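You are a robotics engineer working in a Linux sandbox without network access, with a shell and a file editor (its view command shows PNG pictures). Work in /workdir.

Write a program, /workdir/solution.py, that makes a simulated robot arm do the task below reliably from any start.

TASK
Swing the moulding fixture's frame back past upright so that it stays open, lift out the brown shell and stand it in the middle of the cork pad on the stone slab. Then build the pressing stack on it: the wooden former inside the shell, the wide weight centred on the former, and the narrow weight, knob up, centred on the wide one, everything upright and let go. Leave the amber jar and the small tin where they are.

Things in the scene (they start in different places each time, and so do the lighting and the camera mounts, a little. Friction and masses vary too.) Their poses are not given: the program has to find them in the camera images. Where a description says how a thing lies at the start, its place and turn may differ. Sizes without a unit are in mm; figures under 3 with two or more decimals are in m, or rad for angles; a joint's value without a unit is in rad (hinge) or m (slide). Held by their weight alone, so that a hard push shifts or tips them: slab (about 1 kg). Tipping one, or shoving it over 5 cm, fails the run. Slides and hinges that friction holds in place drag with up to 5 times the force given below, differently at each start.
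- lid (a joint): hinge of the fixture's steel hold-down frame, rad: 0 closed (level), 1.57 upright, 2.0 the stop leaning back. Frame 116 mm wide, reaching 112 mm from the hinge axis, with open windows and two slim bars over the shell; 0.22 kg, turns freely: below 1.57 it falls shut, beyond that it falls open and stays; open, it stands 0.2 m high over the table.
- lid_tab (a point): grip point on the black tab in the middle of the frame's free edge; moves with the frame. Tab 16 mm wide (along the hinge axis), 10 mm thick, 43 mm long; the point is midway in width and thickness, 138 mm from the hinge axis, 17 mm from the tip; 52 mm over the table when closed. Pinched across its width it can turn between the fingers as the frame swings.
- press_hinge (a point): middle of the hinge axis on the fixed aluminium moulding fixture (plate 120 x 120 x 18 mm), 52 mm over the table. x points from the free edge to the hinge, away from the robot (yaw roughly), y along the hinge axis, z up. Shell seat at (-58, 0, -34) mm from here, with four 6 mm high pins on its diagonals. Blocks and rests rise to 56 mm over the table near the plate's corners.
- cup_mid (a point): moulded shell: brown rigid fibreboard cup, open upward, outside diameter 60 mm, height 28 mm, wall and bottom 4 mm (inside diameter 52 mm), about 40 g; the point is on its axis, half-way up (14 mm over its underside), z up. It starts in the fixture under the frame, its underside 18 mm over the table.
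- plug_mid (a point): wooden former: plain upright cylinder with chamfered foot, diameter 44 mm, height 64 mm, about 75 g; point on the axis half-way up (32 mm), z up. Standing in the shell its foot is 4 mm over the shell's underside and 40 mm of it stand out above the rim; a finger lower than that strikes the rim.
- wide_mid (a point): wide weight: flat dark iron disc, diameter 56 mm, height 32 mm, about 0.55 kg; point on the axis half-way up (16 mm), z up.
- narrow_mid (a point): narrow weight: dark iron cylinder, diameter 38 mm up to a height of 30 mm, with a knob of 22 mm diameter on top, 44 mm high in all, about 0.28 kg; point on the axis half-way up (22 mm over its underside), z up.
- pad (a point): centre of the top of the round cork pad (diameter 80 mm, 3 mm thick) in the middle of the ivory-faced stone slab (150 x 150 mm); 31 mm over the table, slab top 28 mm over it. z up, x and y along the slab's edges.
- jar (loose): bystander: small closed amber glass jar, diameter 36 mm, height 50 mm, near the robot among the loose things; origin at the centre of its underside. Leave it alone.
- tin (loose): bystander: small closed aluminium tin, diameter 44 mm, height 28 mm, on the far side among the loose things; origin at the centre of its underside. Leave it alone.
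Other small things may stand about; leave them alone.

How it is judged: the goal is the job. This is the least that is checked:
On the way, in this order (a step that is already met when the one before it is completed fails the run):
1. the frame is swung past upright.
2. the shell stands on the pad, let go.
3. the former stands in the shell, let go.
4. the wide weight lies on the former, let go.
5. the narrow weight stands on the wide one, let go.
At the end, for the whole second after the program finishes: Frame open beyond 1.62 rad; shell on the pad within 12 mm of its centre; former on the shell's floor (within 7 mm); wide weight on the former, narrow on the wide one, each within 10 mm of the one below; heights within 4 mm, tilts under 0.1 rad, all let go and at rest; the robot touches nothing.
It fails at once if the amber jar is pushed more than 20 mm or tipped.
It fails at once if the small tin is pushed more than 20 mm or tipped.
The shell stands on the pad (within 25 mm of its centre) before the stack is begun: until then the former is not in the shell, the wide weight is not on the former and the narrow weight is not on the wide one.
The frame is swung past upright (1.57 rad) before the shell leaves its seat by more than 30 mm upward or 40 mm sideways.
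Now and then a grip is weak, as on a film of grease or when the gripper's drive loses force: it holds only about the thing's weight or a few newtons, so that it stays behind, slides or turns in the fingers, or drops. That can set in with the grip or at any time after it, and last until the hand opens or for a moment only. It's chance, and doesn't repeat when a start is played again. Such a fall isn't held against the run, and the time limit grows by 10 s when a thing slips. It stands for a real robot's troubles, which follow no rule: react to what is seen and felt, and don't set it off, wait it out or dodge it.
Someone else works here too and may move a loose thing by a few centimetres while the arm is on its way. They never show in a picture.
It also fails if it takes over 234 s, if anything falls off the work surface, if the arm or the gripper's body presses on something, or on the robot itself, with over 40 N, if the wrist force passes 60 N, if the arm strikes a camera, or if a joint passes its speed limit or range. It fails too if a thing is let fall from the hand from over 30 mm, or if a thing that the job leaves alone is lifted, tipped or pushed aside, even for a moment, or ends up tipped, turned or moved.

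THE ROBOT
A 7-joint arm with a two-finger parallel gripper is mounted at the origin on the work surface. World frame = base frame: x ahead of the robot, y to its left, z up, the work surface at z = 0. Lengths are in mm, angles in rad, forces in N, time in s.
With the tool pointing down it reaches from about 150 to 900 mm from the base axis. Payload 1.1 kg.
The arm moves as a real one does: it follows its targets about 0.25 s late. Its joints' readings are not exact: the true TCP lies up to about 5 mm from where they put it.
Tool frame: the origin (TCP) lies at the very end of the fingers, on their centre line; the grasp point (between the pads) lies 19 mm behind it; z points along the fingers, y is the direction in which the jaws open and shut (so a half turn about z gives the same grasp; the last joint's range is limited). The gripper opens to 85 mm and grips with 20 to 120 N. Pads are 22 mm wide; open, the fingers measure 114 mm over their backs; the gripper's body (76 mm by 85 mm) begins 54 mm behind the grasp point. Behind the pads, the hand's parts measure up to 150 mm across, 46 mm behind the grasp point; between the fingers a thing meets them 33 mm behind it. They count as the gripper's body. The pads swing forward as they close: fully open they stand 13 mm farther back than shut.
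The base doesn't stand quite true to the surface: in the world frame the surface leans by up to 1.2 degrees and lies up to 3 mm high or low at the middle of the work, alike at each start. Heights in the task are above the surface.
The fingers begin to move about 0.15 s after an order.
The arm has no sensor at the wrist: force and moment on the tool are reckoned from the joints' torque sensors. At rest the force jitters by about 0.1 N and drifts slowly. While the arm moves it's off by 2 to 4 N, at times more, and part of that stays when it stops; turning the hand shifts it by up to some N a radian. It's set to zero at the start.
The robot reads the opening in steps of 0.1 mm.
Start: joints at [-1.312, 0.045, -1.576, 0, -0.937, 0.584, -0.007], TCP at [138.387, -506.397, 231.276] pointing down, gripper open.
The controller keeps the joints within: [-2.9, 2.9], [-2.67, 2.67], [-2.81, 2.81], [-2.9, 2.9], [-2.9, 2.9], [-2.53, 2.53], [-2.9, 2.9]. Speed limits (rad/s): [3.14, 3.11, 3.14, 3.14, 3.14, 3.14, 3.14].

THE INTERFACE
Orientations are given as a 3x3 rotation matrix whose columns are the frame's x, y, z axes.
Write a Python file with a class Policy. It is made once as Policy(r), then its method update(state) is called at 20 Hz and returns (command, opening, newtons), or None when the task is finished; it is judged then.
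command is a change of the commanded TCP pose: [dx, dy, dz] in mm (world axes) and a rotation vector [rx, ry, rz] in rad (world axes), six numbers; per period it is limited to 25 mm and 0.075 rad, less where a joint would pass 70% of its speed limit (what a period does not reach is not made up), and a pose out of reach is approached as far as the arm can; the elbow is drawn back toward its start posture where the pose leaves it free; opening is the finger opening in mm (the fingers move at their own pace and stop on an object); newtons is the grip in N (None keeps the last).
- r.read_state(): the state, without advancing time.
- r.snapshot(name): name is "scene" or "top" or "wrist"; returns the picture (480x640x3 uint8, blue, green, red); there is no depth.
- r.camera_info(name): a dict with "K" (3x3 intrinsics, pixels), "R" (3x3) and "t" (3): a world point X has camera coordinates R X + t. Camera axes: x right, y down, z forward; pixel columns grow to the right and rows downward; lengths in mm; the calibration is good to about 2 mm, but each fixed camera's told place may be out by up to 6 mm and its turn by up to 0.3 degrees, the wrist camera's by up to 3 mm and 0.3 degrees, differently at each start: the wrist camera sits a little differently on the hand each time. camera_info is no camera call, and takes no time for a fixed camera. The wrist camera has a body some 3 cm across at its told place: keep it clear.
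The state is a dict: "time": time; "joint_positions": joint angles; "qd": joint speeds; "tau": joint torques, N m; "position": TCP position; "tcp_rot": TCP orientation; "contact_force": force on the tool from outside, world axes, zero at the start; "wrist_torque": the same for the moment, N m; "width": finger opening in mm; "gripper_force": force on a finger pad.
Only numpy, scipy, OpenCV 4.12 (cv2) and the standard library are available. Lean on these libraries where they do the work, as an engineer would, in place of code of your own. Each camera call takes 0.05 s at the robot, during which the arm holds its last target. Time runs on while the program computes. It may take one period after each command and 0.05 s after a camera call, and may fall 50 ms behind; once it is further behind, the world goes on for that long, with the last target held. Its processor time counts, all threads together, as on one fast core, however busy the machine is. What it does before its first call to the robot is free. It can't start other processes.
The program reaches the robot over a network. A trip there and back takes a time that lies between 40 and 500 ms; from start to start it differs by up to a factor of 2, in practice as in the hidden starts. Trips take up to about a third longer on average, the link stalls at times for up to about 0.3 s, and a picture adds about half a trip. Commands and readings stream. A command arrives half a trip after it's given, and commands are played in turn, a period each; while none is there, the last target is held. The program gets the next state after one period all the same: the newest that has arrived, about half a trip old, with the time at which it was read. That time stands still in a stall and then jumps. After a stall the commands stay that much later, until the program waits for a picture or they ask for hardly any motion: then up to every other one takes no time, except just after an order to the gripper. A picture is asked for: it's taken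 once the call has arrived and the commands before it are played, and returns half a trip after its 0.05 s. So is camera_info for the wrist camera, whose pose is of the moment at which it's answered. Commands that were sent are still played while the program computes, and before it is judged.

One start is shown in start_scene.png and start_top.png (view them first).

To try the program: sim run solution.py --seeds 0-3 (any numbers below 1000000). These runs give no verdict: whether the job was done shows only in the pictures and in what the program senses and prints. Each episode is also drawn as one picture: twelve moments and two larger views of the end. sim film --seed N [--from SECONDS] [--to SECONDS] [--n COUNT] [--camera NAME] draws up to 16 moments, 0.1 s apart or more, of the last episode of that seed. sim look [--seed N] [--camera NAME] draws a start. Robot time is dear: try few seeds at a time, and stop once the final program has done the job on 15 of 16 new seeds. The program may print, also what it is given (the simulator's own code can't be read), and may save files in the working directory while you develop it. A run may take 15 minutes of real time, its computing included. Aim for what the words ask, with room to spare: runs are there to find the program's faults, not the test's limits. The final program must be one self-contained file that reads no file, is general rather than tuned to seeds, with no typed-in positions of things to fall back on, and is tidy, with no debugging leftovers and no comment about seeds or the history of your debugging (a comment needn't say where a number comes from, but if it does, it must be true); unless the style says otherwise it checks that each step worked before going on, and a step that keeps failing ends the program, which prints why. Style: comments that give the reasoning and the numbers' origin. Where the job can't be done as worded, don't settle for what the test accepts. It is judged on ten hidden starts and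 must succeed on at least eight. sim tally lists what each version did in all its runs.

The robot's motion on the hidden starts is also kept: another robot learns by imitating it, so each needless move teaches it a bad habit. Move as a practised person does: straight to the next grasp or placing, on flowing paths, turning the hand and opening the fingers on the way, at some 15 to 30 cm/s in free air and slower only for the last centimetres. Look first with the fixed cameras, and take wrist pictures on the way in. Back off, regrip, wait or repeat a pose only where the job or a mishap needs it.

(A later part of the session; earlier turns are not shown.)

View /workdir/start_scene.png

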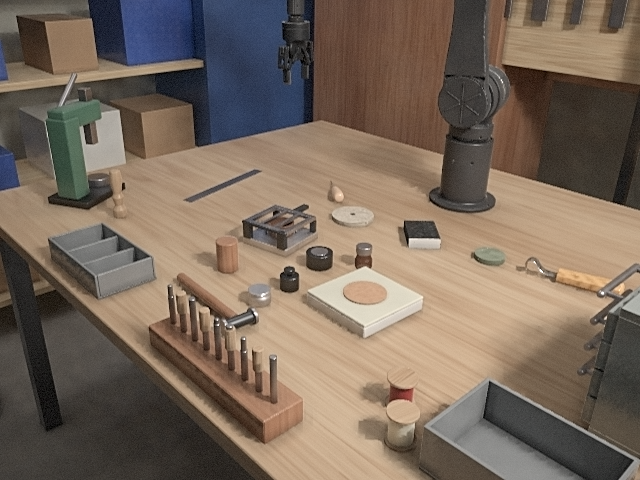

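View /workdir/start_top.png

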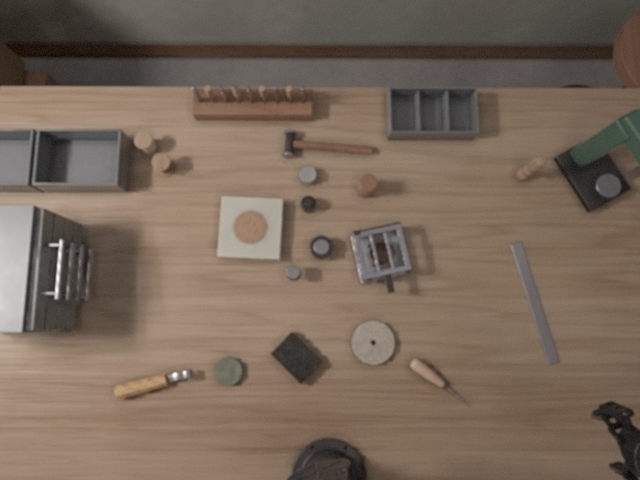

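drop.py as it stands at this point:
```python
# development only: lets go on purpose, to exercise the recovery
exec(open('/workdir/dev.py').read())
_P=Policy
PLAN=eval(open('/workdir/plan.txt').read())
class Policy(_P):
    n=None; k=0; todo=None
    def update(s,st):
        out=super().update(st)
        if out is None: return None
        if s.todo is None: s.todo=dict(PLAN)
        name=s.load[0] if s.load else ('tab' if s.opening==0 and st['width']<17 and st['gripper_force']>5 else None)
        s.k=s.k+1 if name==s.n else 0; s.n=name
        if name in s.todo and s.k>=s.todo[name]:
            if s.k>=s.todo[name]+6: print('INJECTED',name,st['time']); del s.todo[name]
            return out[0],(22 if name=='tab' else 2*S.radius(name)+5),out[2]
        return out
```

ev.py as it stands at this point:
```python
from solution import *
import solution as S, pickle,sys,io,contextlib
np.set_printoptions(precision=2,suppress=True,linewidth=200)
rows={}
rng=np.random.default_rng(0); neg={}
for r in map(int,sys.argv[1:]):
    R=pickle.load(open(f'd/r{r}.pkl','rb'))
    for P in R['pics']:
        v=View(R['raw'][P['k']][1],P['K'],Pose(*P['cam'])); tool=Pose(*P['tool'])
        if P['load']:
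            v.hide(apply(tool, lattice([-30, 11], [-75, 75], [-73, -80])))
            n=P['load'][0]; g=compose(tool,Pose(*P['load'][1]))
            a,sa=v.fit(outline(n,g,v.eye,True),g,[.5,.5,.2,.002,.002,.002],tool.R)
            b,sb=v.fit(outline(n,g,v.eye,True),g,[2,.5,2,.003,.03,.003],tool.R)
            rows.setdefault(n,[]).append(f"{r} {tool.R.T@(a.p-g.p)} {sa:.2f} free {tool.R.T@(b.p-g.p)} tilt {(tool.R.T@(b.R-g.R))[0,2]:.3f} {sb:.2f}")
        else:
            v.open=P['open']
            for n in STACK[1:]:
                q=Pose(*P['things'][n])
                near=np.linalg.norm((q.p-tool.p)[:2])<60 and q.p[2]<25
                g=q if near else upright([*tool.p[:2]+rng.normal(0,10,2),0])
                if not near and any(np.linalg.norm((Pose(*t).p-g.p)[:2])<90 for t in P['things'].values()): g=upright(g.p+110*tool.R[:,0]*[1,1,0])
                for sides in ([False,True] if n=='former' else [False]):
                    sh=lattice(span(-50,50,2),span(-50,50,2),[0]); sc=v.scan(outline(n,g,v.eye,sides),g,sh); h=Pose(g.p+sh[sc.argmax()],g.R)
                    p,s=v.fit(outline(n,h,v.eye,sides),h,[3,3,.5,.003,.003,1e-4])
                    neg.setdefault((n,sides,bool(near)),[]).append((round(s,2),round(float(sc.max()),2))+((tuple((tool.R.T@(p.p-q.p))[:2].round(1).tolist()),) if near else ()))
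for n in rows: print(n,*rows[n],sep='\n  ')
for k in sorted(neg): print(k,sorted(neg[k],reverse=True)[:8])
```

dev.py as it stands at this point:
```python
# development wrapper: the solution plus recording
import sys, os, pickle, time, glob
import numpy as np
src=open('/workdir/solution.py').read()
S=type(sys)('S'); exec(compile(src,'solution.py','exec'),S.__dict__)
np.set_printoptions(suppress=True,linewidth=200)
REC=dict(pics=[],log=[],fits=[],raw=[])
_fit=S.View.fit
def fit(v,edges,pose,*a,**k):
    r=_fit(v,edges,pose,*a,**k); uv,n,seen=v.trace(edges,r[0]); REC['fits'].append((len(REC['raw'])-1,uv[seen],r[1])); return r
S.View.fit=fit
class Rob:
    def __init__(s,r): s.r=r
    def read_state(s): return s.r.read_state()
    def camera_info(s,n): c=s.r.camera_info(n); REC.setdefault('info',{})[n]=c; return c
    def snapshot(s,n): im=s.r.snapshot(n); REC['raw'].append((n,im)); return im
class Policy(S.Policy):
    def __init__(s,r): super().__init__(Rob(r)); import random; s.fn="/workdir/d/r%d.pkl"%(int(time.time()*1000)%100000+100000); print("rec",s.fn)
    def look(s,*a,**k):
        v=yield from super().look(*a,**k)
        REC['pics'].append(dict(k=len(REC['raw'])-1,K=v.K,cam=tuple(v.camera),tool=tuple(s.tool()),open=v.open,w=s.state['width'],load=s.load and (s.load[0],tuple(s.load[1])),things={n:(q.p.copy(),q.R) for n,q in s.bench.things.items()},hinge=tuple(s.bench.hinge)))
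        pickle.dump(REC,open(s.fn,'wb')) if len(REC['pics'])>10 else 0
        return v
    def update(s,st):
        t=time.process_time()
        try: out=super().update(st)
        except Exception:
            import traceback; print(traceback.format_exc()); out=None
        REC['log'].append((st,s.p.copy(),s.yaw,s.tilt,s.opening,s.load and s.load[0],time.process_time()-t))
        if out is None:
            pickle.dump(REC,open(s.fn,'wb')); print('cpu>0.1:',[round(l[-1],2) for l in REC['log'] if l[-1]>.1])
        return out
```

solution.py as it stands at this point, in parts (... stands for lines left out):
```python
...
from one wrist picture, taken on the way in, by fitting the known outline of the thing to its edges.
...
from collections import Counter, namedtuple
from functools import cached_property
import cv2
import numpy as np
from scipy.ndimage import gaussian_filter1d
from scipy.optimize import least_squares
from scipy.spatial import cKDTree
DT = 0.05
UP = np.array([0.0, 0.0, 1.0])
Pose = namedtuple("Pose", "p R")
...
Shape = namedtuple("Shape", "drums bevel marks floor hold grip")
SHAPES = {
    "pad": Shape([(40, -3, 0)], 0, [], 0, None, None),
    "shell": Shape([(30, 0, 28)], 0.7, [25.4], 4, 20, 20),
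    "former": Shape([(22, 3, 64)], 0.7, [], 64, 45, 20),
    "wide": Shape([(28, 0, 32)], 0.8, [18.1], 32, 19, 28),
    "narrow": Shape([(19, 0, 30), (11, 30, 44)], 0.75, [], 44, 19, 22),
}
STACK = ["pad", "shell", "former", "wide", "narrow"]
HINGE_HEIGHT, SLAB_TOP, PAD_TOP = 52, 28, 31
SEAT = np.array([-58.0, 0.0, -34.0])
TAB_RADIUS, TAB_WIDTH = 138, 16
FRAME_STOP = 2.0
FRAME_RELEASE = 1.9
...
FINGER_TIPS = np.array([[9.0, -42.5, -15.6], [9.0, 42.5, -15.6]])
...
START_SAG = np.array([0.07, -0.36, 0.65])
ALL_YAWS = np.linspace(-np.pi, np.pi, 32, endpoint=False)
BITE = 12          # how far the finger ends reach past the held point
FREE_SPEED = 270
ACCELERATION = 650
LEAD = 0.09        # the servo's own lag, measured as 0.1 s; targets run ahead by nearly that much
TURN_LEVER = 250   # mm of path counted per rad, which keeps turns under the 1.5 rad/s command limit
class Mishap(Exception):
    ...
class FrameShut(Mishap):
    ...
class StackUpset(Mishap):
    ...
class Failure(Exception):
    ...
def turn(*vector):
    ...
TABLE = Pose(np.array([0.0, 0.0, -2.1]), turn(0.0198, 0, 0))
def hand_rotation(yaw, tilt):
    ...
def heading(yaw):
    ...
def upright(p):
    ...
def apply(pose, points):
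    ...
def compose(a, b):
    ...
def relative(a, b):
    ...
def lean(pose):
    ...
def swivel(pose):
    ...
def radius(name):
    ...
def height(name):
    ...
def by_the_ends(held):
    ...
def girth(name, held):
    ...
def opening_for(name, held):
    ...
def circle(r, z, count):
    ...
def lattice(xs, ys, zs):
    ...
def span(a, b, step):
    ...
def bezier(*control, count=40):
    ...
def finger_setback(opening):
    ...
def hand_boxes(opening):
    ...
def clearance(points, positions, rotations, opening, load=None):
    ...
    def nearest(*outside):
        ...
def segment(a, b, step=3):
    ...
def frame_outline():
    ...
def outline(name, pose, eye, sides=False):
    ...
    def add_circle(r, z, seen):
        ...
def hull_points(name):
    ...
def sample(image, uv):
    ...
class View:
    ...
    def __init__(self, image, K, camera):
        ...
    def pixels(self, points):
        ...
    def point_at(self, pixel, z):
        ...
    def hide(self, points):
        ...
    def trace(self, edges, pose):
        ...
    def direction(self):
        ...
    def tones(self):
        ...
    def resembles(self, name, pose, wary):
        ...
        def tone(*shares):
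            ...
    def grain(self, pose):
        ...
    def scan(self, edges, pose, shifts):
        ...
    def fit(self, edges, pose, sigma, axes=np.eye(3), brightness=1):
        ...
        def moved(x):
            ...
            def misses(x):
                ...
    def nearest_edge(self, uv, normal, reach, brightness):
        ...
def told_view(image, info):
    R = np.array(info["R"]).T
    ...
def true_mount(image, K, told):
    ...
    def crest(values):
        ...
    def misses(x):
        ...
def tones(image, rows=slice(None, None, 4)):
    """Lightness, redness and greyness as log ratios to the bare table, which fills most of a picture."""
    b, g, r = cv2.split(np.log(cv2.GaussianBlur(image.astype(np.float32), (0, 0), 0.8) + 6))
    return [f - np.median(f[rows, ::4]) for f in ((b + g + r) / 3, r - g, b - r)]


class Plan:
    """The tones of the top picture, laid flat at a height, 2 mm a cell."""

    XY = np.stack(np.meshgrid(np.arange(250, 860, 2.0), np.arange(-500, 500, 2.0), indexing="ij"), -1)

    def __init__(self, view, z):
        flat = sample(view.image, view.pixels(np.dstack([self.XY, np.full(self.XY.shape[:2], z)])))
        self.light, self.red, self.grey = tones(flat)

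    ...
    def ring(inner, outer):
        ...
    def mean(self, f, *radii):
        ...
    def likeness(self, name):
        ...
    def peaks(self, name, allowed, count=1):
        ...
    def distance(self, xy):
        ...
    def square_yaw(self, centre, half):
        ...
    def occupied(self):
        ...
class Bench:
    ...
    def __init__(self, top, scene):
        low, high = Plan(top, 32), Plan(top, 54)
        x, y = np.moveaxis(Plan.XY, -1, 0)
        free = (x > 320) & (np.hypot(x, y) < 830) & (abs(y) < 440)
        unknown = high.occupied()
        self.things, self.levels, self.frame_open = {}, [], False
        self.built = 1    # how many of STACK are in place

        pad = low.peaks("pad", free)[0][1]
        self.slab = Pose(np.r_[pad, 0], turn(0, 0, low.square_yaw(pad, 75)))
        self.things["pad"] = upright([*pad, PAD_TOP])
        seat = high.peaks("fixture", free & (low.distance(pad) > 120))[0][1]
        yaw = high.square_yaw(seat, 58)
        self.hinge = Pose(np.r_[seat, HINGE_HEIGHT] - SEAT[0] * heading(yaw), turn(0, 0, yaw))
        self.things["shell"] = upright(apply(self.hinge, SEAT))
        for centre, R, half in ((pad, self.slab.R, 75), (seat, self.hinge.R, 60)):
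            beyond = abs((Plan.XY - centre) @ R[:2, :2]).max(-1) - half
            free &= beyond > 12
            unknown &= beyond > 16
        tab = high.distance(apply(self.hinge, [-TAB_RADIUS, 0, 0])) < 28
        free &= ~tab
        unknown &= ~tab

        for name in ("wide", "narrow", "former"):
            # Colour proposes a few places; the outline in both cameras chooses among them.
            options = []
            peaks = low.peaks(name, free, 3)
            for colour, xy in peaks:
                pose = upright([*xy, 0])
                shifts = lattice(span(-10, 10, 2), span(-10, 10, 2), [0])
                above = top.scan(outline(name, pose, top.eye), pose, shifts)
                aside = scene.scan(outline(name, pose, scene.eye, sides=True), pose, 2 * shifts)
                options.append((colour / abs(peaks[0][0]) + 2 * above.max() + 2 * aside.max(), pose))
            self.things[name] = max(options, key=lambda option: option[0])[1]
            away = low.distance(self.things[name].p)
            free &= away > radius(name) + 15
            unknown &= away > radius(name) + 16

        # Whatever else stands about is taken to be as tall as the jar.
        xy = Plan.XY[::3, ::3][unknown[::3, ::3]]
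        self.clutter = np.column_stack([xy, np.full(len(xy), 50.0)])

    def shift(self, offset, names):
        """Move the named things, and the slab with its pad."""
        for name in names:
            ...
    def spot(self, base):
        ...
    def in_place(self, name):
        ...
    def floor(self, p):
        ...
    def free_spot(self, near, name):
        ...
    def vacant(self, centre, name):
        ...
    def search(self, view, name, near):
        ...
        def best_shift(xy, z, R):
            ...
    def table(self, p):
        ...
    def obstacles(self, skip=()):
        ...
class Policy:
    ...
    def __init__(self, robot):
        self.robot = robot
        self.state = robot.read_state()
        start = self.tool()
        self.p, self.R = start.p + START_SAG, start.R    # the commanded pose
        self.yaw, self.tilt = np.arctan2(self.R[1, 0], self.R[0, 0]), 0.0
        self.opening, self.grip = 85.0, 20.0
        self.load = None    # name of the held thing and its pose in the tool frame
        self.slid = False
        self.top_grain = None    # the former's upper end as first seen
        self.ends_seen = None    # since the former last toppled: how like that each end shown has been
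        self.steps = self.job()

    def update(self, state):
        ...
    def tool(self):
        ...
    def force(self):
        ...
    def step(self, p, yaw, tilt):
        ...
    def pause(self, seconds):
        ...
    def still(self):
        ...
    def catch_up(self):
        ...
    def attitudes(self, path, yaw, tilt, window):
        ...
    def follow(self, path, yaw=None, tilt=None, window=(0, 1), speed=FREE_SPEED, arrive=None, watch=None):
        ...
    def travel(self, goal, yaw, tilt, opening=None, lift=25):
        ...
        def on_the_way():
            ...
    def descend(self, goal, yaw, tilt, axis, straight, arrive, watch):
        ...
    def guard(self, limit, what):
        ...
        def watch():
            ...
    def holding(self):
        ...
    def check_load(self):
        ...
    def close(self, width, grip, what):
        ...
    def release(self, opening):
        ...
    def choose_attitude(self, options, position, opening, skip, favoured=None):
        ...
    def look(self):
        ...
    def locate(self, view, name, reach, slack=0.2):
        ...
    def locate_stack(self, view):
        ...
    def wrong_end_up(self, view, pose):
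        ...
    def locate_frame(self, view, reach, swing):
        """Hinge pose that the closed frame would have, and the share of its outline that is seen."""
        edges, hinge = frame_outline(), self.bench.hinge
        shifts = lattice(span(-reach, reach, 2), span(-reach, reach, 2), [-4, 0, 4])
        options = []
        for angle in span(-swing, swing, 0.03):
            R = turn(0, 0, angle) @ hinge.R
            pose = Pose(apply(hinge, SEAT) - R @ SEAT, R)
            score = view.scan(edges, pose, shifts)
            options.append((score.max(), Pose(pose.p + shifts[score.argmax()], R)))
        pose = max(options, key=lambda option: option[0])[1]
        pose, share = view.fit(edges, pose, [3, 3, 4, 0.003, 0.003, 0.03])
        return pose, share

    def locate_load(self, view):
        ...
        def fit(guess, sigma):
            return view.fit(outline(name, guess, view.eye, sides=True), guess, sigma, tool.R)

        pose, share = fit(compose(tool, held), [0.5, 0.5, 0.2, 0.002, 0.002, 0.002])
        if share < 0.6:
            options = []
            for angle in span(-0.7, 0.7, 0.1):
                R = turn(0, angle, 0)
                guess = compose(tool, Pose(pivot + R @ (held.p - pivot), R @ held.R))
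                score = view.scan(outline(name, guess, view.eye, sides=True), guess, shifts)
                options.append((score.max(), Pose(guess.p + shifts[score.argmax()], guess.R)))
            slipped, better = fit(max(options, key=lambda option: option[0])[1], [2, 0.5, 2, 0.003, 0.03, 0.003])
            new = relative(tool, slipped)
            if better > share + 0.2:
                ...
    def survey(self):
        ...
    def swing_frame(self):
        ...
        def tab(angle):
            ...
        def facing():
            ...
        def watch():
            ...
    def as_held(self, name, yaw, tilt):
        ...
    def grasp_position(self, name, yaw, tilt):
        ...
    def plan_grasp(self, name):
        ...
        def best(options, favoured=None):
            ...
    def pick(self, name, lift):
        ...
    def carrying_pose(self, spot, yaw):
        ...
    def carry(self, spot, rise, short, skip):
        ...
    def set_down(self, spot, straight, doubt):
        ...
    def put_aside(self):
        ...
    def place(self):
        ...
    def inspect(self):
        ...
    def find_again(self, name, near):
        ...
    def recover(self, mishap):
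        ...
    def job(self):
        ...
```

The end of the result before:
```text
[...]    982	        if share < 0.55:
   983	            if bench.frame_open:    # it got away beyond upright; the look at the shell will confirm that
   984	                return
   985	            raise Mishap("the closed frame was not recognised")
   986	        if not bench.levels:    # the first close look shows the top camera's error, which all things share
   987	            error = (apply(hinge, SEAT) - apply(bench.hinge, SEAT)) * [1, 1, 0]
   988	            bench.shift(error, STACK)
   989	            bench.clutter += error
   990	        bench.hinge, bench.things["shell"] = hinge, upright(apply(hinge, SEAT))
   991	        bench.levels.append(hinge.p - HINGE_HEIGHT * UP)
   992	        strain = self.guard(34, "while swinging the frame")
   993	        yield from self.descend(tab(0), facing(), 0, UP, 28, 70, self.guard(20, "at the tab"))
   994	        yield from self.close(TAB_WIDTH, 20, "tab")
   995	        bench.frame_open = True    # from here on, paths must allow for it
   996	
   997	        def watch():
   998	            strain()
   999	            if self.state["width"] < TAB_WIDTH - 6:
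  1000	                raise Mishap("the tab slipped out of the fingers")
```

```bash
cd /workdir; python3 - <<'E'
for f in ('solution.py','solution_dbg.py'):
    s=open(f).read()
    def rep(a,b):
        global s
        assert s.count(a)==1,(f,s.count(a),a)
        s=s.replace(a,b)
    if f=='solution.py':
        rep("            new = relative(tool, slipped)\n","")
        rep("        pose, share = view.fit(edges, pose, [3, 3, 4, 0.003, 0.003, 0.03])\n        return pose, share\n","        return view.fit(edges, pose, [3, 3, 4, 0.003, 0.003, 0.03])\n")
    rep("np.arange(250, 860, 2.0), np.arange(-500, 500, 2.0)","np.arange(250, 910, 2.0), np.arange(-560, 560, 2.0)")
    rep('''        # Whatever else stands about is taken to be as tall as the jar.
''','''        # Whatever else stands about is taken to be as tall as the jar, or, out among the racks and
        # boxes round the work area, three times that.
''')
    rep("np.column_stack([xy, np.full(len(xy), 50.0)])","np.column_stack([xy, np.where((xy[:, 0] > 840) | (abs(xy[:, 1]) > 510), 150.0, 50.0)])")
    rep("        self.slid = False\n","        self.slid = False        # the load has been seen to shift between the pads\n")
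    open(f,'w').write(s)
E
sed -i 's#/workdir/solution.py#/workdir/solution_dbg.py#' dev.py; python3 -m pyflakes solution.py; awk 'length>120' solution.py | wc -l; sed -n '562,745p;1000,1250p' solution.py
echo "{'tab':30,'shell':3,'former':24,'narrow':4}" > plan.txt; sim run drop.py --seeds 20-21 | grep -v -E "DBG (look|travel|mount|closed|stack|load)" | cut -c1-150
```

```text
2
    def free_spot(self, near, name):
        """The nearest roomy place on the table."""
        spots = lattice(span(380, 680, 10), span(-300, 300, 10), [0])
        room = cKDTree(self.obstacles([name])[:, :2]).query(spots[:, :2])[0]
        spot = spots[np.argmax(10 * np.minimum(room, 115) - np.linalg.norm(spots - near, axis=1))]
        return spot + self.table(spot) * UP

    def vacant(self, centre, name):
        """Whether the thing could lie here: within reach, and not inside anything else."""
        if not (300 < centre[0] and np.hypot(*centre[:2]) < 820 and abs(centre[1]) < 470):
            return False
        loose = [other for other in STACK[self.built:] if other != name]
        return (np.linalg.norm(self.clutter[:, :2] - centre[:2], axis=1) > 8).all() and all(
            np.linalg.norm((apply(self.things[other], height(other) / 2 * UP) - centre)[:2]) > radius(other) + 5
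            for other in loose)

    def search(self, view, name, near):
        """Pose of a thing that has fallen, whichever way up, anywhere in the picture; or None."""
        light, red, _ = view.tones
        red = np.clip(red, 0, 0.12)
        tone = {"former": red, "shell": red - 0.15 * light}.get(name, np.clip(-light, 0, 1))
        size = radius(name) * view.K[0, 0] / view.eye[2]
        tone = cv2.GaussianBlur(tone * view.open, (0, 0), size / 2) * view.open
        middle = height(name) / 2
        standing = [np.eye(3)] + [turn(np.pi, 0, 0)] * (name in ("shell", "wide"))
        lying = [turn(0, 0, yaw) @ turn(0, np.pi / 2, 0) for yaw in span(0, 6.1, 0.2)]
        floors = {0} | {round(self.floor(p)) for p in (apply(self.slab, [60, 60, 0]), apply(self.hinge, SEAT),
                                                       self.things[STACK[self.built - 1]].p)}
        shifts = lattice(span(-20, 20, 2.5), span(-20, 20, 2.5), [0])

        def best_shift(xy, z, R):
            pose = Pose(np.r_[xy, z] - middle * R[:, 2], R)
            score = view.scan(outline(name, pose, view.eye), pose, shifts)
            return score.max(), Pose(pose.p + shifts[score.argmax()], R)

        results = []
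        for _ in range(8):    # colour proposes places; outline and colour together must confirm one
            pixel = cv2.minMaxLoc(tone)[3]
            cv2.circle(tone, pixel, int(1.5 * size), 0, -1)
            for z in floors:
                centre = view.point_at(pixel, z + middle)
                ground = self.floor(centre)
                if abs(ground - z) > 6 or not self.vacant(centre, name):
                    continue
                options = sorted((best_shift(centre[:2], ground + radius(name), R) for R in lying), key=lambda o: -o[0])
                for score, pose in options[:3] + [best_shift(centre[:2], ground + middle, R) for R in standing]:
                    pose, share = view.fit(outline(name, pose, view.eye), pose, [3, 3, 0.15, 0.003, 0.003, swivel(pose)])
                    if share > 0.5 and view.resembles(name, pose, True):
                        results.append((share + score - np.linalg.norm((pose.p - near)[:2]) / 1500, pose))
        results.sort(key=lambda result: -result[0])
        return results[0][1] if results and results[0][0] > 0.75 else None

    def table(self, p):
        """Height of the table near p: a plane through the heights measured so far."""
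        rows = [[1 / 3, 0, 0], [0, 1 / 0.004, 0], [0, 0, 1 / 0.004]]
        rows += [[1, x - 520, y] for x, y, _ in self.levels]
        plane = np.linalg.lstsq(np.array(rows), [0, 0, 0] + [z for _, _, z in self.levels], rcond=None)[0]
        return plane[0] + plane[1] * (p[..., 0] - 520) + plane[2] * p[..., 1]

    def obstacles(self, skip=()):
        """Points on the upper surfaces of everything but the named things."""
        frame = np.vstack([lattice(span(-112, 0, 12), span(-58, 58, 12), [4]),
                           lattice(span(-155, -112, 8), [-8, 8], [5])])
        angle = FRAME_STOP if self.frame_open else 0
        fixture = [frame @ turn(0, angle, 0).T,
                   lattice([0], span(-60, 60, 10), [4]),
                   lattice([-118, -100, -14], [-60, -42, 42, 60], [4]),
                   lattice(span(-118, 2, 15), span(-60, 60, 15), [-34]),
                   lattice([-82, -34], [-24, 24], [-28])]
        points = [self.clutter, apply(self.hinge, np.vstack(fixture)),
                  apply(self.slab, lattice(span(-75, 75, 12), span(-75, 75, 12), [SLAB_TOP]))]
        for name in STACK[1:]:
            if name not in skip:
                points.append(apply(self.things[name], np.vstack([hull_points(name), circle(9, height(name), 6)])))
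        return np.vstack(points)


# ---------------------------------------------------------------------------------- the robot

class Policy:
    """The job is written as a generator that yields one command a period."""

    def __init__(self, robot):
        self.robot = robot
        self.state = robot.read_state()
        start = self.tool()
        self.p, self.R = start.p + START_SAG, start.R    # the commanded pose
        self.yaw, self.tilt = np.arctan2(self.R[1, 0], self.R[0, 0]), 0.0
        self.opening, self.grip = 85.0, 20.0
        self.load = None    # name of the held thing and its pose in the tool frame
        self.slid = False        # the load has been seen to shift between the pads
        self.top_grain = None    # the former's upper end as first seen
        self.ends_seen = None    # since the former last toppled: how like that each end shown has been
        self.steps = self.job()

    def update(self, state):
        self.state = state
        try:
            return next(self.steps), self.opening, self.grip
        except StopIteration:
            return None
        except Failure as reason:
            print(f"Stopped: {reason}")
            return None

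    # ------------------------------------------------------------------------------ motion

    def tool(self):
        return relative(TABLE, Pose(np.array(self.state["position"]), np.array(self.state["tcp_rot"])))

    def force(self):
        return np.array(self.state["contact_force"])

    def step(self, p, yaw, tilt):
        # The hand starts square to the base, not to the table; that small skew is eased out.
        skew = cv2.Rodrigues(self.R @ hand_rotation(self.yaw, self.tilt).T)[0].ravel()
        R = turn(*0.9 * skew) @ hand_rotation(yaw, tilt)
        command = np.r_[TABLE.R @ (p - self.p), TABLE.R @ cv2.Rodrigues(R @ self.R.T)[0].ravel()]
        self.p, self.R, self.yaw, self.tilt = np.array(p), R, yaw, tilt
        return command

    def pause(self, seconds):
        for _ in range(round(seconds / DT)):
            yield np.zeros(6)

    def still(self):
        return abs(np.array(self.state["qd"])).max() < 0.012

    def catch_up(self):
        """At rest: should a joint's speed cap have cut commands short, carry on from the true pose."""
        tool = self.tool()
        if np.linalg.norm(tool.p - self.p) > 3:
            self.p = tool.p
        if np.linalg.norm(cv2.Rodrigues(tool.R @ self.R.T)[0]) > 0.012:
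            self.R = tool.R

    def attitudes(self, path, yaw, tilt, window):
        """Yaw and tilt along the path: the turn is spread over the window, a part of its length."""
        s = np.r_[0, np.cumsum(np.linalg.norm(np.diff(path, axis=0), axis=1) + 1e-6)]
        u = np.clip((s / s[-1] - window[0]) / (window[1] - window[0]), 0, 1)
        u = (u + u * u * (3 - 2 * u)) / 2
        return np.column_stack([self.yaw + u * (yaw - self.yaw), self.tilt + u * (tilt - self.tilt)])

    def follow(self, path, yaw=None, tilt=None, window=(0, 1), speed=FREE_SPEED, arrive=None, watch=None):
        """Run along the path in one smooth stroke, at no more than `arrive` in the last 12 mm."""
        yaw, tilt = self.yaw if yaw is None else yaw, self.tilt if tilt is None else tilt
        poses = np.hstack([path, self.attitudes(path, yaw, tilt, window)])
        scale = np.array([1, 1, 1, TURN_LEVER, TURN_LEVER])
        s = np.r_[0, np.cumsum(np.linalg.norm(np.diff(poses, axis=0) * scale, axis=1) + 1e-6)]
        knots = span(0, max(s[-1], 1e-3), min(2.0, max(s[-1], 1e-3) / 8))
        ds = knots[1]
        even = np.column_stack([np.interp(knots, s, column) for column in poses.T])
        bend = np.linalg.norm(np.diff(even[:, :3], 2, axis=0), axis=1) / ds ** 2
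        limit = np.minimum(speed, np.sqrt(1.5 * ACCELERATION / (gaussian_filter1d(np.r_[0, bend, 0], 3) + 1e-9)))
        if arrive:
            limit[knots > knots[-1] - 12] = np.minimum(limit[knots > knots[-1] - 12], arrive)
        limit[[0, -1]] = 0
        v = np.sqrt((limit[None] ** 2 + 2 * ACCELERATION * abs(knots[:, None] - knots[None])).min(1))
        times = np.r_[0, np.cumsum(2 * ds / (v[1:] + v[:-1]))]
        ticks = np.arange(-1, np.ceil(times[-1] / DT) + 2) * DT
        track = np.column_stack([np.interp(ticks, times, column) for column in even.T])
        track = (track[:-2] + track[1:-1] + track[2:]) / 3    # takes the corners off the speed
        track = np.vstack([poses[0], track[1:], poses[-1], poses[-1]])
        for pose in track[1:-1] + LEAD * (track[2:] - track[:-2]) / (2 * DT):
            if watch:
                watch()
            yield self.step(pose[:3], *pose[3:])
        yield self.step(poses[-1, :3], yaw, tilt)

    def travel(self, goal, yaw, tilt, opening=None, lift=25):
        """Leave straight along the hand's axis, then swing to the goal on the lowest arc that is clear."""
        margin = 22
        start, back = self.p, -self.R[:, 2]
        if self.load and abs(self.tilt) > 0.7:    # a thing taken up from its side needs room to turn
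            back, lift = UP, 50
        points = self.bench.obstacles(skip=self.load[:1] if self.load else ())
        corridor = cKDTree(np.linspace(start, goal, 12)[:, :2])
        points = points[corridor.query(points[:, :2])[0] < 170]
        clear, across = start + lift * back, (goal - start) * [1, 1, 0]
        arcs = [np.vstack([np.linspace(start, clear, 6)[:-1],
                           bezier(clear, clear + rise * back, clear + 1.5 * rise * back + 0.25 * across,
                                  goal + drop * UP - 0.2 * across, goal, count=41)])
                for rise in (22 if lift else 0, 45, 75, 110, 160, 240) for drop in (10, 60, 130, 220, 340)]
        window = (min(0.5, (lift + 15) / (np.linalg.norm(across) + lift + 60)), 0.95)

        yield from self.follow(np.array([tab(a) for a in span(0, FRAME_RELEASE, 0.01)]), speed=170, watch=watch)
        yield from self.release(45)

    def as_held(self, name, yaw, tilt):
        return relative(Pose(self.p, hand_rotation(yaw, tilt)), self.bench.things[name])

    def grasp_position(self, name, yaw, tilt):
        pose, forward, held = self.bench.things[name], hand_rotation(yaw, tilt)[:, 2], self.as_held(name, yaw, tilt)
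        hold = height(name) - SHAPES[name].hold if lean(pose) > 2 else SHAPES[name].hold
        ends = apply(pose, (height(name) / 2 if by_the_ends(held) else hold) * UP) + BITE * forward
        # A tilted hand dips a corner of its pads, which must stay 5 mm over the ground.
        dip = apply(pose, hull_points(name))[:, 2].min() + 5 + 11 * abs(np.sin(tilt)) - ends[2]
        return ends + (finger_setback(girth(name, held)) + max(dip, 0) / forward[2]) * forward

    def plan_grasp(self, name):
        """Yaw, tilt and opening with which to come at the thing."""
        pose = self.bench.things[name]

        def best(options, favoured=None):
            opening = opening_for(name, self.as_held(name, *options[0]))
            yaw, tilt, gap = self.choose_attitude(options, lambda *a: self.grasp_position(name, *a),
                                                  opening, [name], favoured)
            return gap, yaw, tilt, opening

        # A fallen thing is given a quarter turn at a time, with the hand leaning 45 degrees each way.
        if lean(pose) > 2:
            plan = best([(yaw, np.pi / 4) for yaw in ALL_YAWS])
        elif lean(pose) > 1:
            yaw = np.arctan2(pose.R[1, 2], pose.R[0, 2])
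            plan = best([(yaw, -np.pi / 4), (yaw + np.pi, np.pi / 4)])
            if plan[0] < 2:    # it has rolled up against something: take it away by its ends first
                plan = max(plan, best([(yaw - np.pi / 2, 0), (yaw + np.pi / 2, 0)]))
        else:    # a tilt gets the hand in under the open frame; facing the pad saves turning later
            way = self.bench.things["pad"].p - pose.p
            options = [(self.yaw, 0)] + [(yaw, tilt) for tilt in (0, -0.2, 0.2, -0.4, 0.4, -0.6) for yaw in ALL_YAWS]
            plan = best(options, None if name == "shell" else np.arctan2(way[1], way[0]))
        if plan[0] < -6:    # more than the obstacles' outlines are blurred
            raise Failure(f"there is no room for the hand around the {name}")
        return plan[1:]

    def pick(self, name, lift):
        bench = self.bench
        pose = bench.things[name]
        if lean(pose) < 1 and pose.p[2] < 10:
            pose.p[2] = bench.table(pose.p)
        yaw, tilt, opening = self.plan_grasp(name)
        depth = height(name) - SHAPES[name].hold + BITE if lean(pose) < 1 else 45
        hover = self.grasp_position(name, yaw, tilt) - max(depth + 50, 85) * hand_rotation(yaw, tilt)[:, 2]
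        yield from self.travel(hover, yaw, tilt, opening, lift)
        view = yield from self.look()
        if name == "shell" and view.fit(frame_outline(), bench.hinge, [0.5] * 3 + [0.002] * 3)[1] > 0.55:
            raise FrameShut("the frame has fallen shut")
        found = self.locate(view, name, 50)
        if found is None:
            raise Mishap(f"the {name} is not where it was")
        if name == "former" and lean(found) < 1 and self.wrong_end_up(view, found):
            bench.things[name] = Pose(found.p + height(name) * UP, turn(np.pi, 0, 0))
            return
        bench.things[name] = found
        if np.linalg.norm(found.p - pose.p) > 10 or lean(pose) > 1:
            yaw, tilt, self.opening = self.plan_grasp(name)
            if max(abs(yaw - self.yaw), 3 * abs(tilt - self.tilt)) > 0.9:    # too much of a turn for the descent
                return
        yield from self.descend(self.grasp_position(name, yaw, tilt), yaw, tilt, -hand_rotation(yaw, tilt)[:, 2],
                                depth + 12, 70, self.guard(20, f"at the {name}"))
        yield from self.close(girth(name, self.as_held(name, yaw, tilt)), SHAPES[name].grip, name)
        held = relative(self.tool(), found)
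        off_centre = apply(held, height(name) / 2 * UP) * [0, 1, 0]    # which the jaws take out
        self.load, self.slid = (name, Pose(held.p - off_centre, held.R)), False

    def carrying_pose(self, spot, yaw):
        """Hand position and tilt that put the load on the spot: standing, if a quarter turn will do."""
        name, held = self.load
        tilt = 0.0 if by_the_ends(held) else np.arctan2(held.R[0, 2], -held.R[2, 2])
        if abs(tilt) > 2:
            tilt -= np.sign(tilt) * np.pi / 2
        hull = apply(held, np.vstack([circle(radius(name), z, 20) for z in (0, height(name))]))
        hull = hull @ hand_rotation(yaw, tilt).T
        return spot - np.r_[hull[:, :2].mean(0), hull[:, 2].min()], tilt

    def carry(self, spot, rise, short, skip):
        """Bring the load to `rise` over the spot and `short` before it, with the camera leading."""
        way = spot - self.p
        tilt = self.carrying_pose(spot, 0)[1]
        options = [(yaw, tilt) for yaw in (self.yaw, *ALL_YAWS)]
        yaw = self.choose_attitude(options, lambda yaw, _: self.carrying_pose(spot, yaw)[0],
                                   opening_for(*self.load), skip, np.arctan2(way[1], way[0]))[0]
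        yield from self.travel(self.carrying_pose(spot + rise * UP - short * heading(yaw), yaw)[0], yaw, tilt)

    def set_down(self, spot, straight, doubt):
        """Lower the load until it is felt to stand, and let go. Its height is known to within `doubt`."""
        name = self.load[0]
        goal, tilt = self.carrying_pose(spot, self.yaw)
        free = self.force()[2]
        # The arm is stiff (8 N/mm, measured) and feels half a second late, so the stroke ends just
        # at the expected contact and only creeps on if there is none.
        yield from self.descend(goal + (doubt - 4.1) * UP, self.yaw, tilt, UP, straight, 40,
                                self.guard(25, f"under the {name}"))
        creeping = False
        for _ in range(140):
            self.check_load()
            # A weak grip lets the fingers slide on without any force; the next look will tell.
            if self.force()[2] - free > 3.5 and self.tool().p[2] < goal[2] + doubt + 3 or self.p[2] < goal[2] - doubt - 1:
                break
            creeping = creeping or self.still() and np.linalg.norm(self.tool().p - self.p) < 5
            yield self.step(self.p - 4 * DT * creeping * UP, self.yaw, tilt)
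        pose = compose(Pose(goal, self.R), self.load[1])
        self.bench.things[name] = pose if lean(pose) > 1 else upright(spot)
        yield from self.release(opening_for(*self.load))

    def put_aside(self):
        """Stand the load on a free part of the table."""
        name = self.load[0]
        spot = self.bench.free_spot(self.p, name)
        yield from self.carry(spot, 40, 0, [name])
        yield from self.pause(1.0)
        if self.still():
            self.catch_up()
        yield from self.set_down(spot, 20, 6)

    def place(self):
        bench = self.bench
        name, base = self.load[0], STACK[bench.built - 1]
        sunk = height(base) - SHAPES[base].floor
        if base == "pad":
            bench.things["pad"].p[2] = PAD_TOP + bench.table(bench.things["pad"].p)
        yield from self.carry(bench.spot(base), sunk + 42, 44, [name, base])    # from here the base shows past the load
        view = yield from self.look()
        if not self.locate_stack(view):
            raise StackUpset(f"the {base} is not in place")
        yield from self.set_down(bench.spot(base), sunk + 10, 5.5 if self.slid else 3)
        bench.built += 1

    def inspect(self):
        """Draw the hand back from the finished stack and see that it stands."""
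        yield from self.follow(np.linspace(self.p, self.p - 85 * self.R[:, 2], 10))
        view = yield from self.look()
        wide = self.bench.things["wide"]    # if all of its top shows, nothing stands on it
        bare = view.fit(outline("wide", wide, view.eye), wide, [1, 1, 0.2, 0.002, 0.002, 1e-4])[1]
        if bare > 0.8 or not self.locate_stack(view):
            raise StackUpset("the narrow weight is not in place")

    def find_again(self, name, near):
        """Look for a lost thing from above: first from close by, then over more of the table."""
        bench = self.bench
        for z, back in ((170, 65), (300, 65), (300, -150), (300, 250)):
            lookout = np.r_[(near - back * heading(self.yaw))[:2], max(z, bench.floor(near) + 130)]
            lookout[:2] *= np.clip(np.hypot(*lookout[:2]), 300, 720) / np.hypot(*lookout[:2])
            tall = bench.obstacles([name])
            while clearance(tall, lookout[None], hand_rotation(self.yaw, 0)[None], 85)[0] < 25:
                lookout[2] += 20
            yield from self.travel(lookout, self.yaw, 0, opening=85)
            pose = bench.search((yield from self.look()), name, near)
            if pose is not None:
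                bench.things[name] = pose if lean(pose) > 1 else upright(pose.p)
                if name == "former" and lean(pose) > 1:
                    self.ends_seen = []
                return
        raise Failure(f"the {name} cannot be found")

    def recover(self, mishap):
        """Bring what is known of the bench up to date, so that the job can be taken up again."""
        bench = self.bench
        near = self.tool().p
        if isinstance(mishap, StackUpset):
            if self.load:
                yield from self.put_aside()
            if bench.built == 1:
                raise Failure("the cork pad cannot be found")
            bench.built -= 1
            near = bench.things[STACK[bench.built]].p
        elif self.load and self.holding():    # it met something: back up to where it was free
            yield from self.follow(np.linspace(self.p, self.p + 45 * UP, 10), watch=self.check_load)
            return
        else:
            yield from self.release(max(self.state["width"], 2 * radius(STACK[bench.built]) + 20))
        name = STACK[bench.built]
        yield from self.find_again(name, near)
        if bench.in_place(name):
            bench.built += 1

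    def job(self):
        self.survey()
        bench, mishap, swung, lift = self.bench, None, False, 0
        setbacks = Counter()
        for _ in range(60):    # ten rounds do when nothing goes wrong
            try:
                if mishap:
                    pending, mishap = mishap, None
                    yield from self.recover(pending)
                elif not swung:
                    yield from self.swing_frame()
                    swung = True
                elif bench.built == len(STACK):
                    yield from self.inspect()
                    offsets = [np.linalg.norm((bench.things[name].p - bench.things[base].p)[:2])
                               for base, name in zip(STACK, STACK[1:])]
                    print("The stack stands; mm off centre, from the shell up:", np.round(offsets, 1))
                    return
                elif not self.load:
                    yield from self.pick(STACK[bench.built], lift)
                    lift = 25
                elif by_the_ends(self.load[1]) or abs(self.carrying_pose(self.p, 0)[1]) > 0.7:    # it had fallen over
                    yield from self.put_aside()
                else:
                    yield from self.place()
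            except Mishap as error:
                print(f"{self.state['time']:.1f} s: {error}")
                step = bench.built if swung else 0
                setbacks[step] += 1
                if setbacks[step] > 4:
                    raise Failure(f"{error}, and that step has now failed five times")
                swung = swung and not isinstance(error, FrameShut)
                if swung:
                    mishap = error
                else:
                    yield from self.release(45)
        raise Failure("putting things right leads nowhere")
seed 20: stopped at 11.59 s: the force at the wrist passed 60 N (11.59 s, 0.31 s of it while the program computed)
  peaks (forces smoothed over 0.04 s; joint_speed as a share of its limit): {'wrist_N': 63.89, 'joint_speed': 0.21}
  printed:
    rec /workdir/d/r164251.pkl
    DBG frame [ 547.4 -306.2   52.4] [6.4 0.2 0.4] 0.99
    INJECTED tab 7.7833
    DBG attitude -0.35 0.0 gap 17.8
    DBG locate shell [ 491.2 -284.3   18.7] moved [-1.7  1.8  0.3] 0.5 0.42 True
    10.4 s: the hand met something at the shell
seed 21: stopped at 12.72 s: the force at the wrist passed 60 N (12.72 s, 0.33 s of it while the program computed)
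  peaks (forces smoothed over 0.04 s; joint_speed as a share of its limit): {'wrist_N': 65.65, 'joint_speed': 0.21}
  printed:
    rec /workdir/d/r164251.pkl
    DBG frame [633.  233.7  52.1] [-1.  -6.8  0.1] 0.93
    INJECTED tab 9.0833
    DBG attitude -0.01 0.0 gap 17.5
    DBG locate shell [574.  234.4  18.2] moved [-1.   0.3  0.2] 0.5 0.4 True
    11.6 s: the hand met something at the shell
seed 20 drawn, picture: /workdir/pics/film_43_20.png
seed 21 drawn, picture: /workdir/pics/film_43_21.png
2 run
```

```bash
cd /workdir; sed -i 's/int(time.time()\*1000)%100000+100000/int.from_bytes(os.urandom(3),"big")%900000+100000/' dev.py
cat > shut.py <<'E'
exec(open('/workdir/drop.py').read())
_Q=Policy
class Policy(_Q):
    def locate(s,view,name,*a,**k):
        if name=='shell': raise S.Failure('probe ends')
E
sim run shut.py --seeds 20-22 | grep -E "rec |^seed|INJ|s:" | tee o2.txt; cat > ev6.py <<'E'
from solution import *
import pickle,re,glob,os
closed=re.findall(r'r(\d+)\.pkl',open('o2.txt').read())
opened=['6','7','8','9','104854','104826','105226','105287','173444','176237','176370','179667']
def bars():
    return np.vstack([segment((-98,y,4),(-16,y,4)) for y in(-20.5,-14.5,14.5,20.5)])
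I=[]
for r in closed+opened:
    R=pickle.load(open(f'd/r{r}.pkl','rb')); P=R['pics'][1]; v=View(R['raw'][P['k']][1],P['K'],Pose(*P['cam'])); v.open=P['open']; H=Pose(*P['hinge'])
    sh=lattice(span(-3,3,1),span(-3,3,1),[0]); O=Pose(H.p,H.R@turn(0,2.0,0)); out=[]
    rails=np.vstack([segment((-60,y,0),(-12,y,0),1.5) for y in(-58,-46,46,58,-20.5,-14.5,14.5,20.5)])
    for e,q in((frame_outline(),H),(bars(),H),(rails,O)): out.append(v.scan(e,q,sh).max())
    print(r,np.round(out,2))
    if r in closed[:2]+opened[:2]:
        im=v.image.copy()
        for e,q,c in((bars(),H,(0,255,0)),(frame_outline(),H,(0,255,0)),(rails,O,(0,0,255))):
            for u in v.trace(e,q)[0]: cv2.circle(im,tuple(u.round().astype(int).tolist()),1,c,-1)
        I.append(im)
cv2.imwrite('w.png',np.vstack([np.hstack(I[:2]),np.hstack(I[2:])]))
E
python3 ev6.py
```

View /workdir/w.png

```text
seed 20: ran (11.32 s, 0.3 s of it while the program computed)
    rec /workdir/d/r690009.pkl
    INJECTED tab 7.8
seed 21: ran (12.52 s, 0.34 s of it while the program computed)
    rec /workdir/d/r603593.pkl
    INJECTED tab 9.0917
seed 22: ran (11.66 s, 0.3 s of it while the program computed)
    rec /workdir/d/r631737.pkl
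    INJECTED tab 8.125
seed 20 drawn, picture: /workdir/pics/film_46_20.png
seed 21 drawn, picture: /workdir/pics/film_46_21.png
seed 22 drawn, picture: /workdir/pics/film_46_22.png
690009 [ 0.26  0.17 -0.12]
603593 [ 0.27  0.22 -0.13]
631737 [ 0.23  0.21 -0.11]
6 [0.08 0.   0.36]
7 [0.08 0.03 0.52]
8 [ 0.08 -0.01  0.22]
9 [0.15 0.02 0.44]
104854 [0.14 0.01 0.43]
104826 [0.19 0.01 0.28]
105226 [0.07 0.01 0.22]
105287 [0.13 0.01 0.41]
173444 [0.1  0.01 0.39]
176237 [ 0.13 -0.    0.36]
176370 [ 0.11 -0.02  0.39]
179667 [0.17 0.03 0.37]
```

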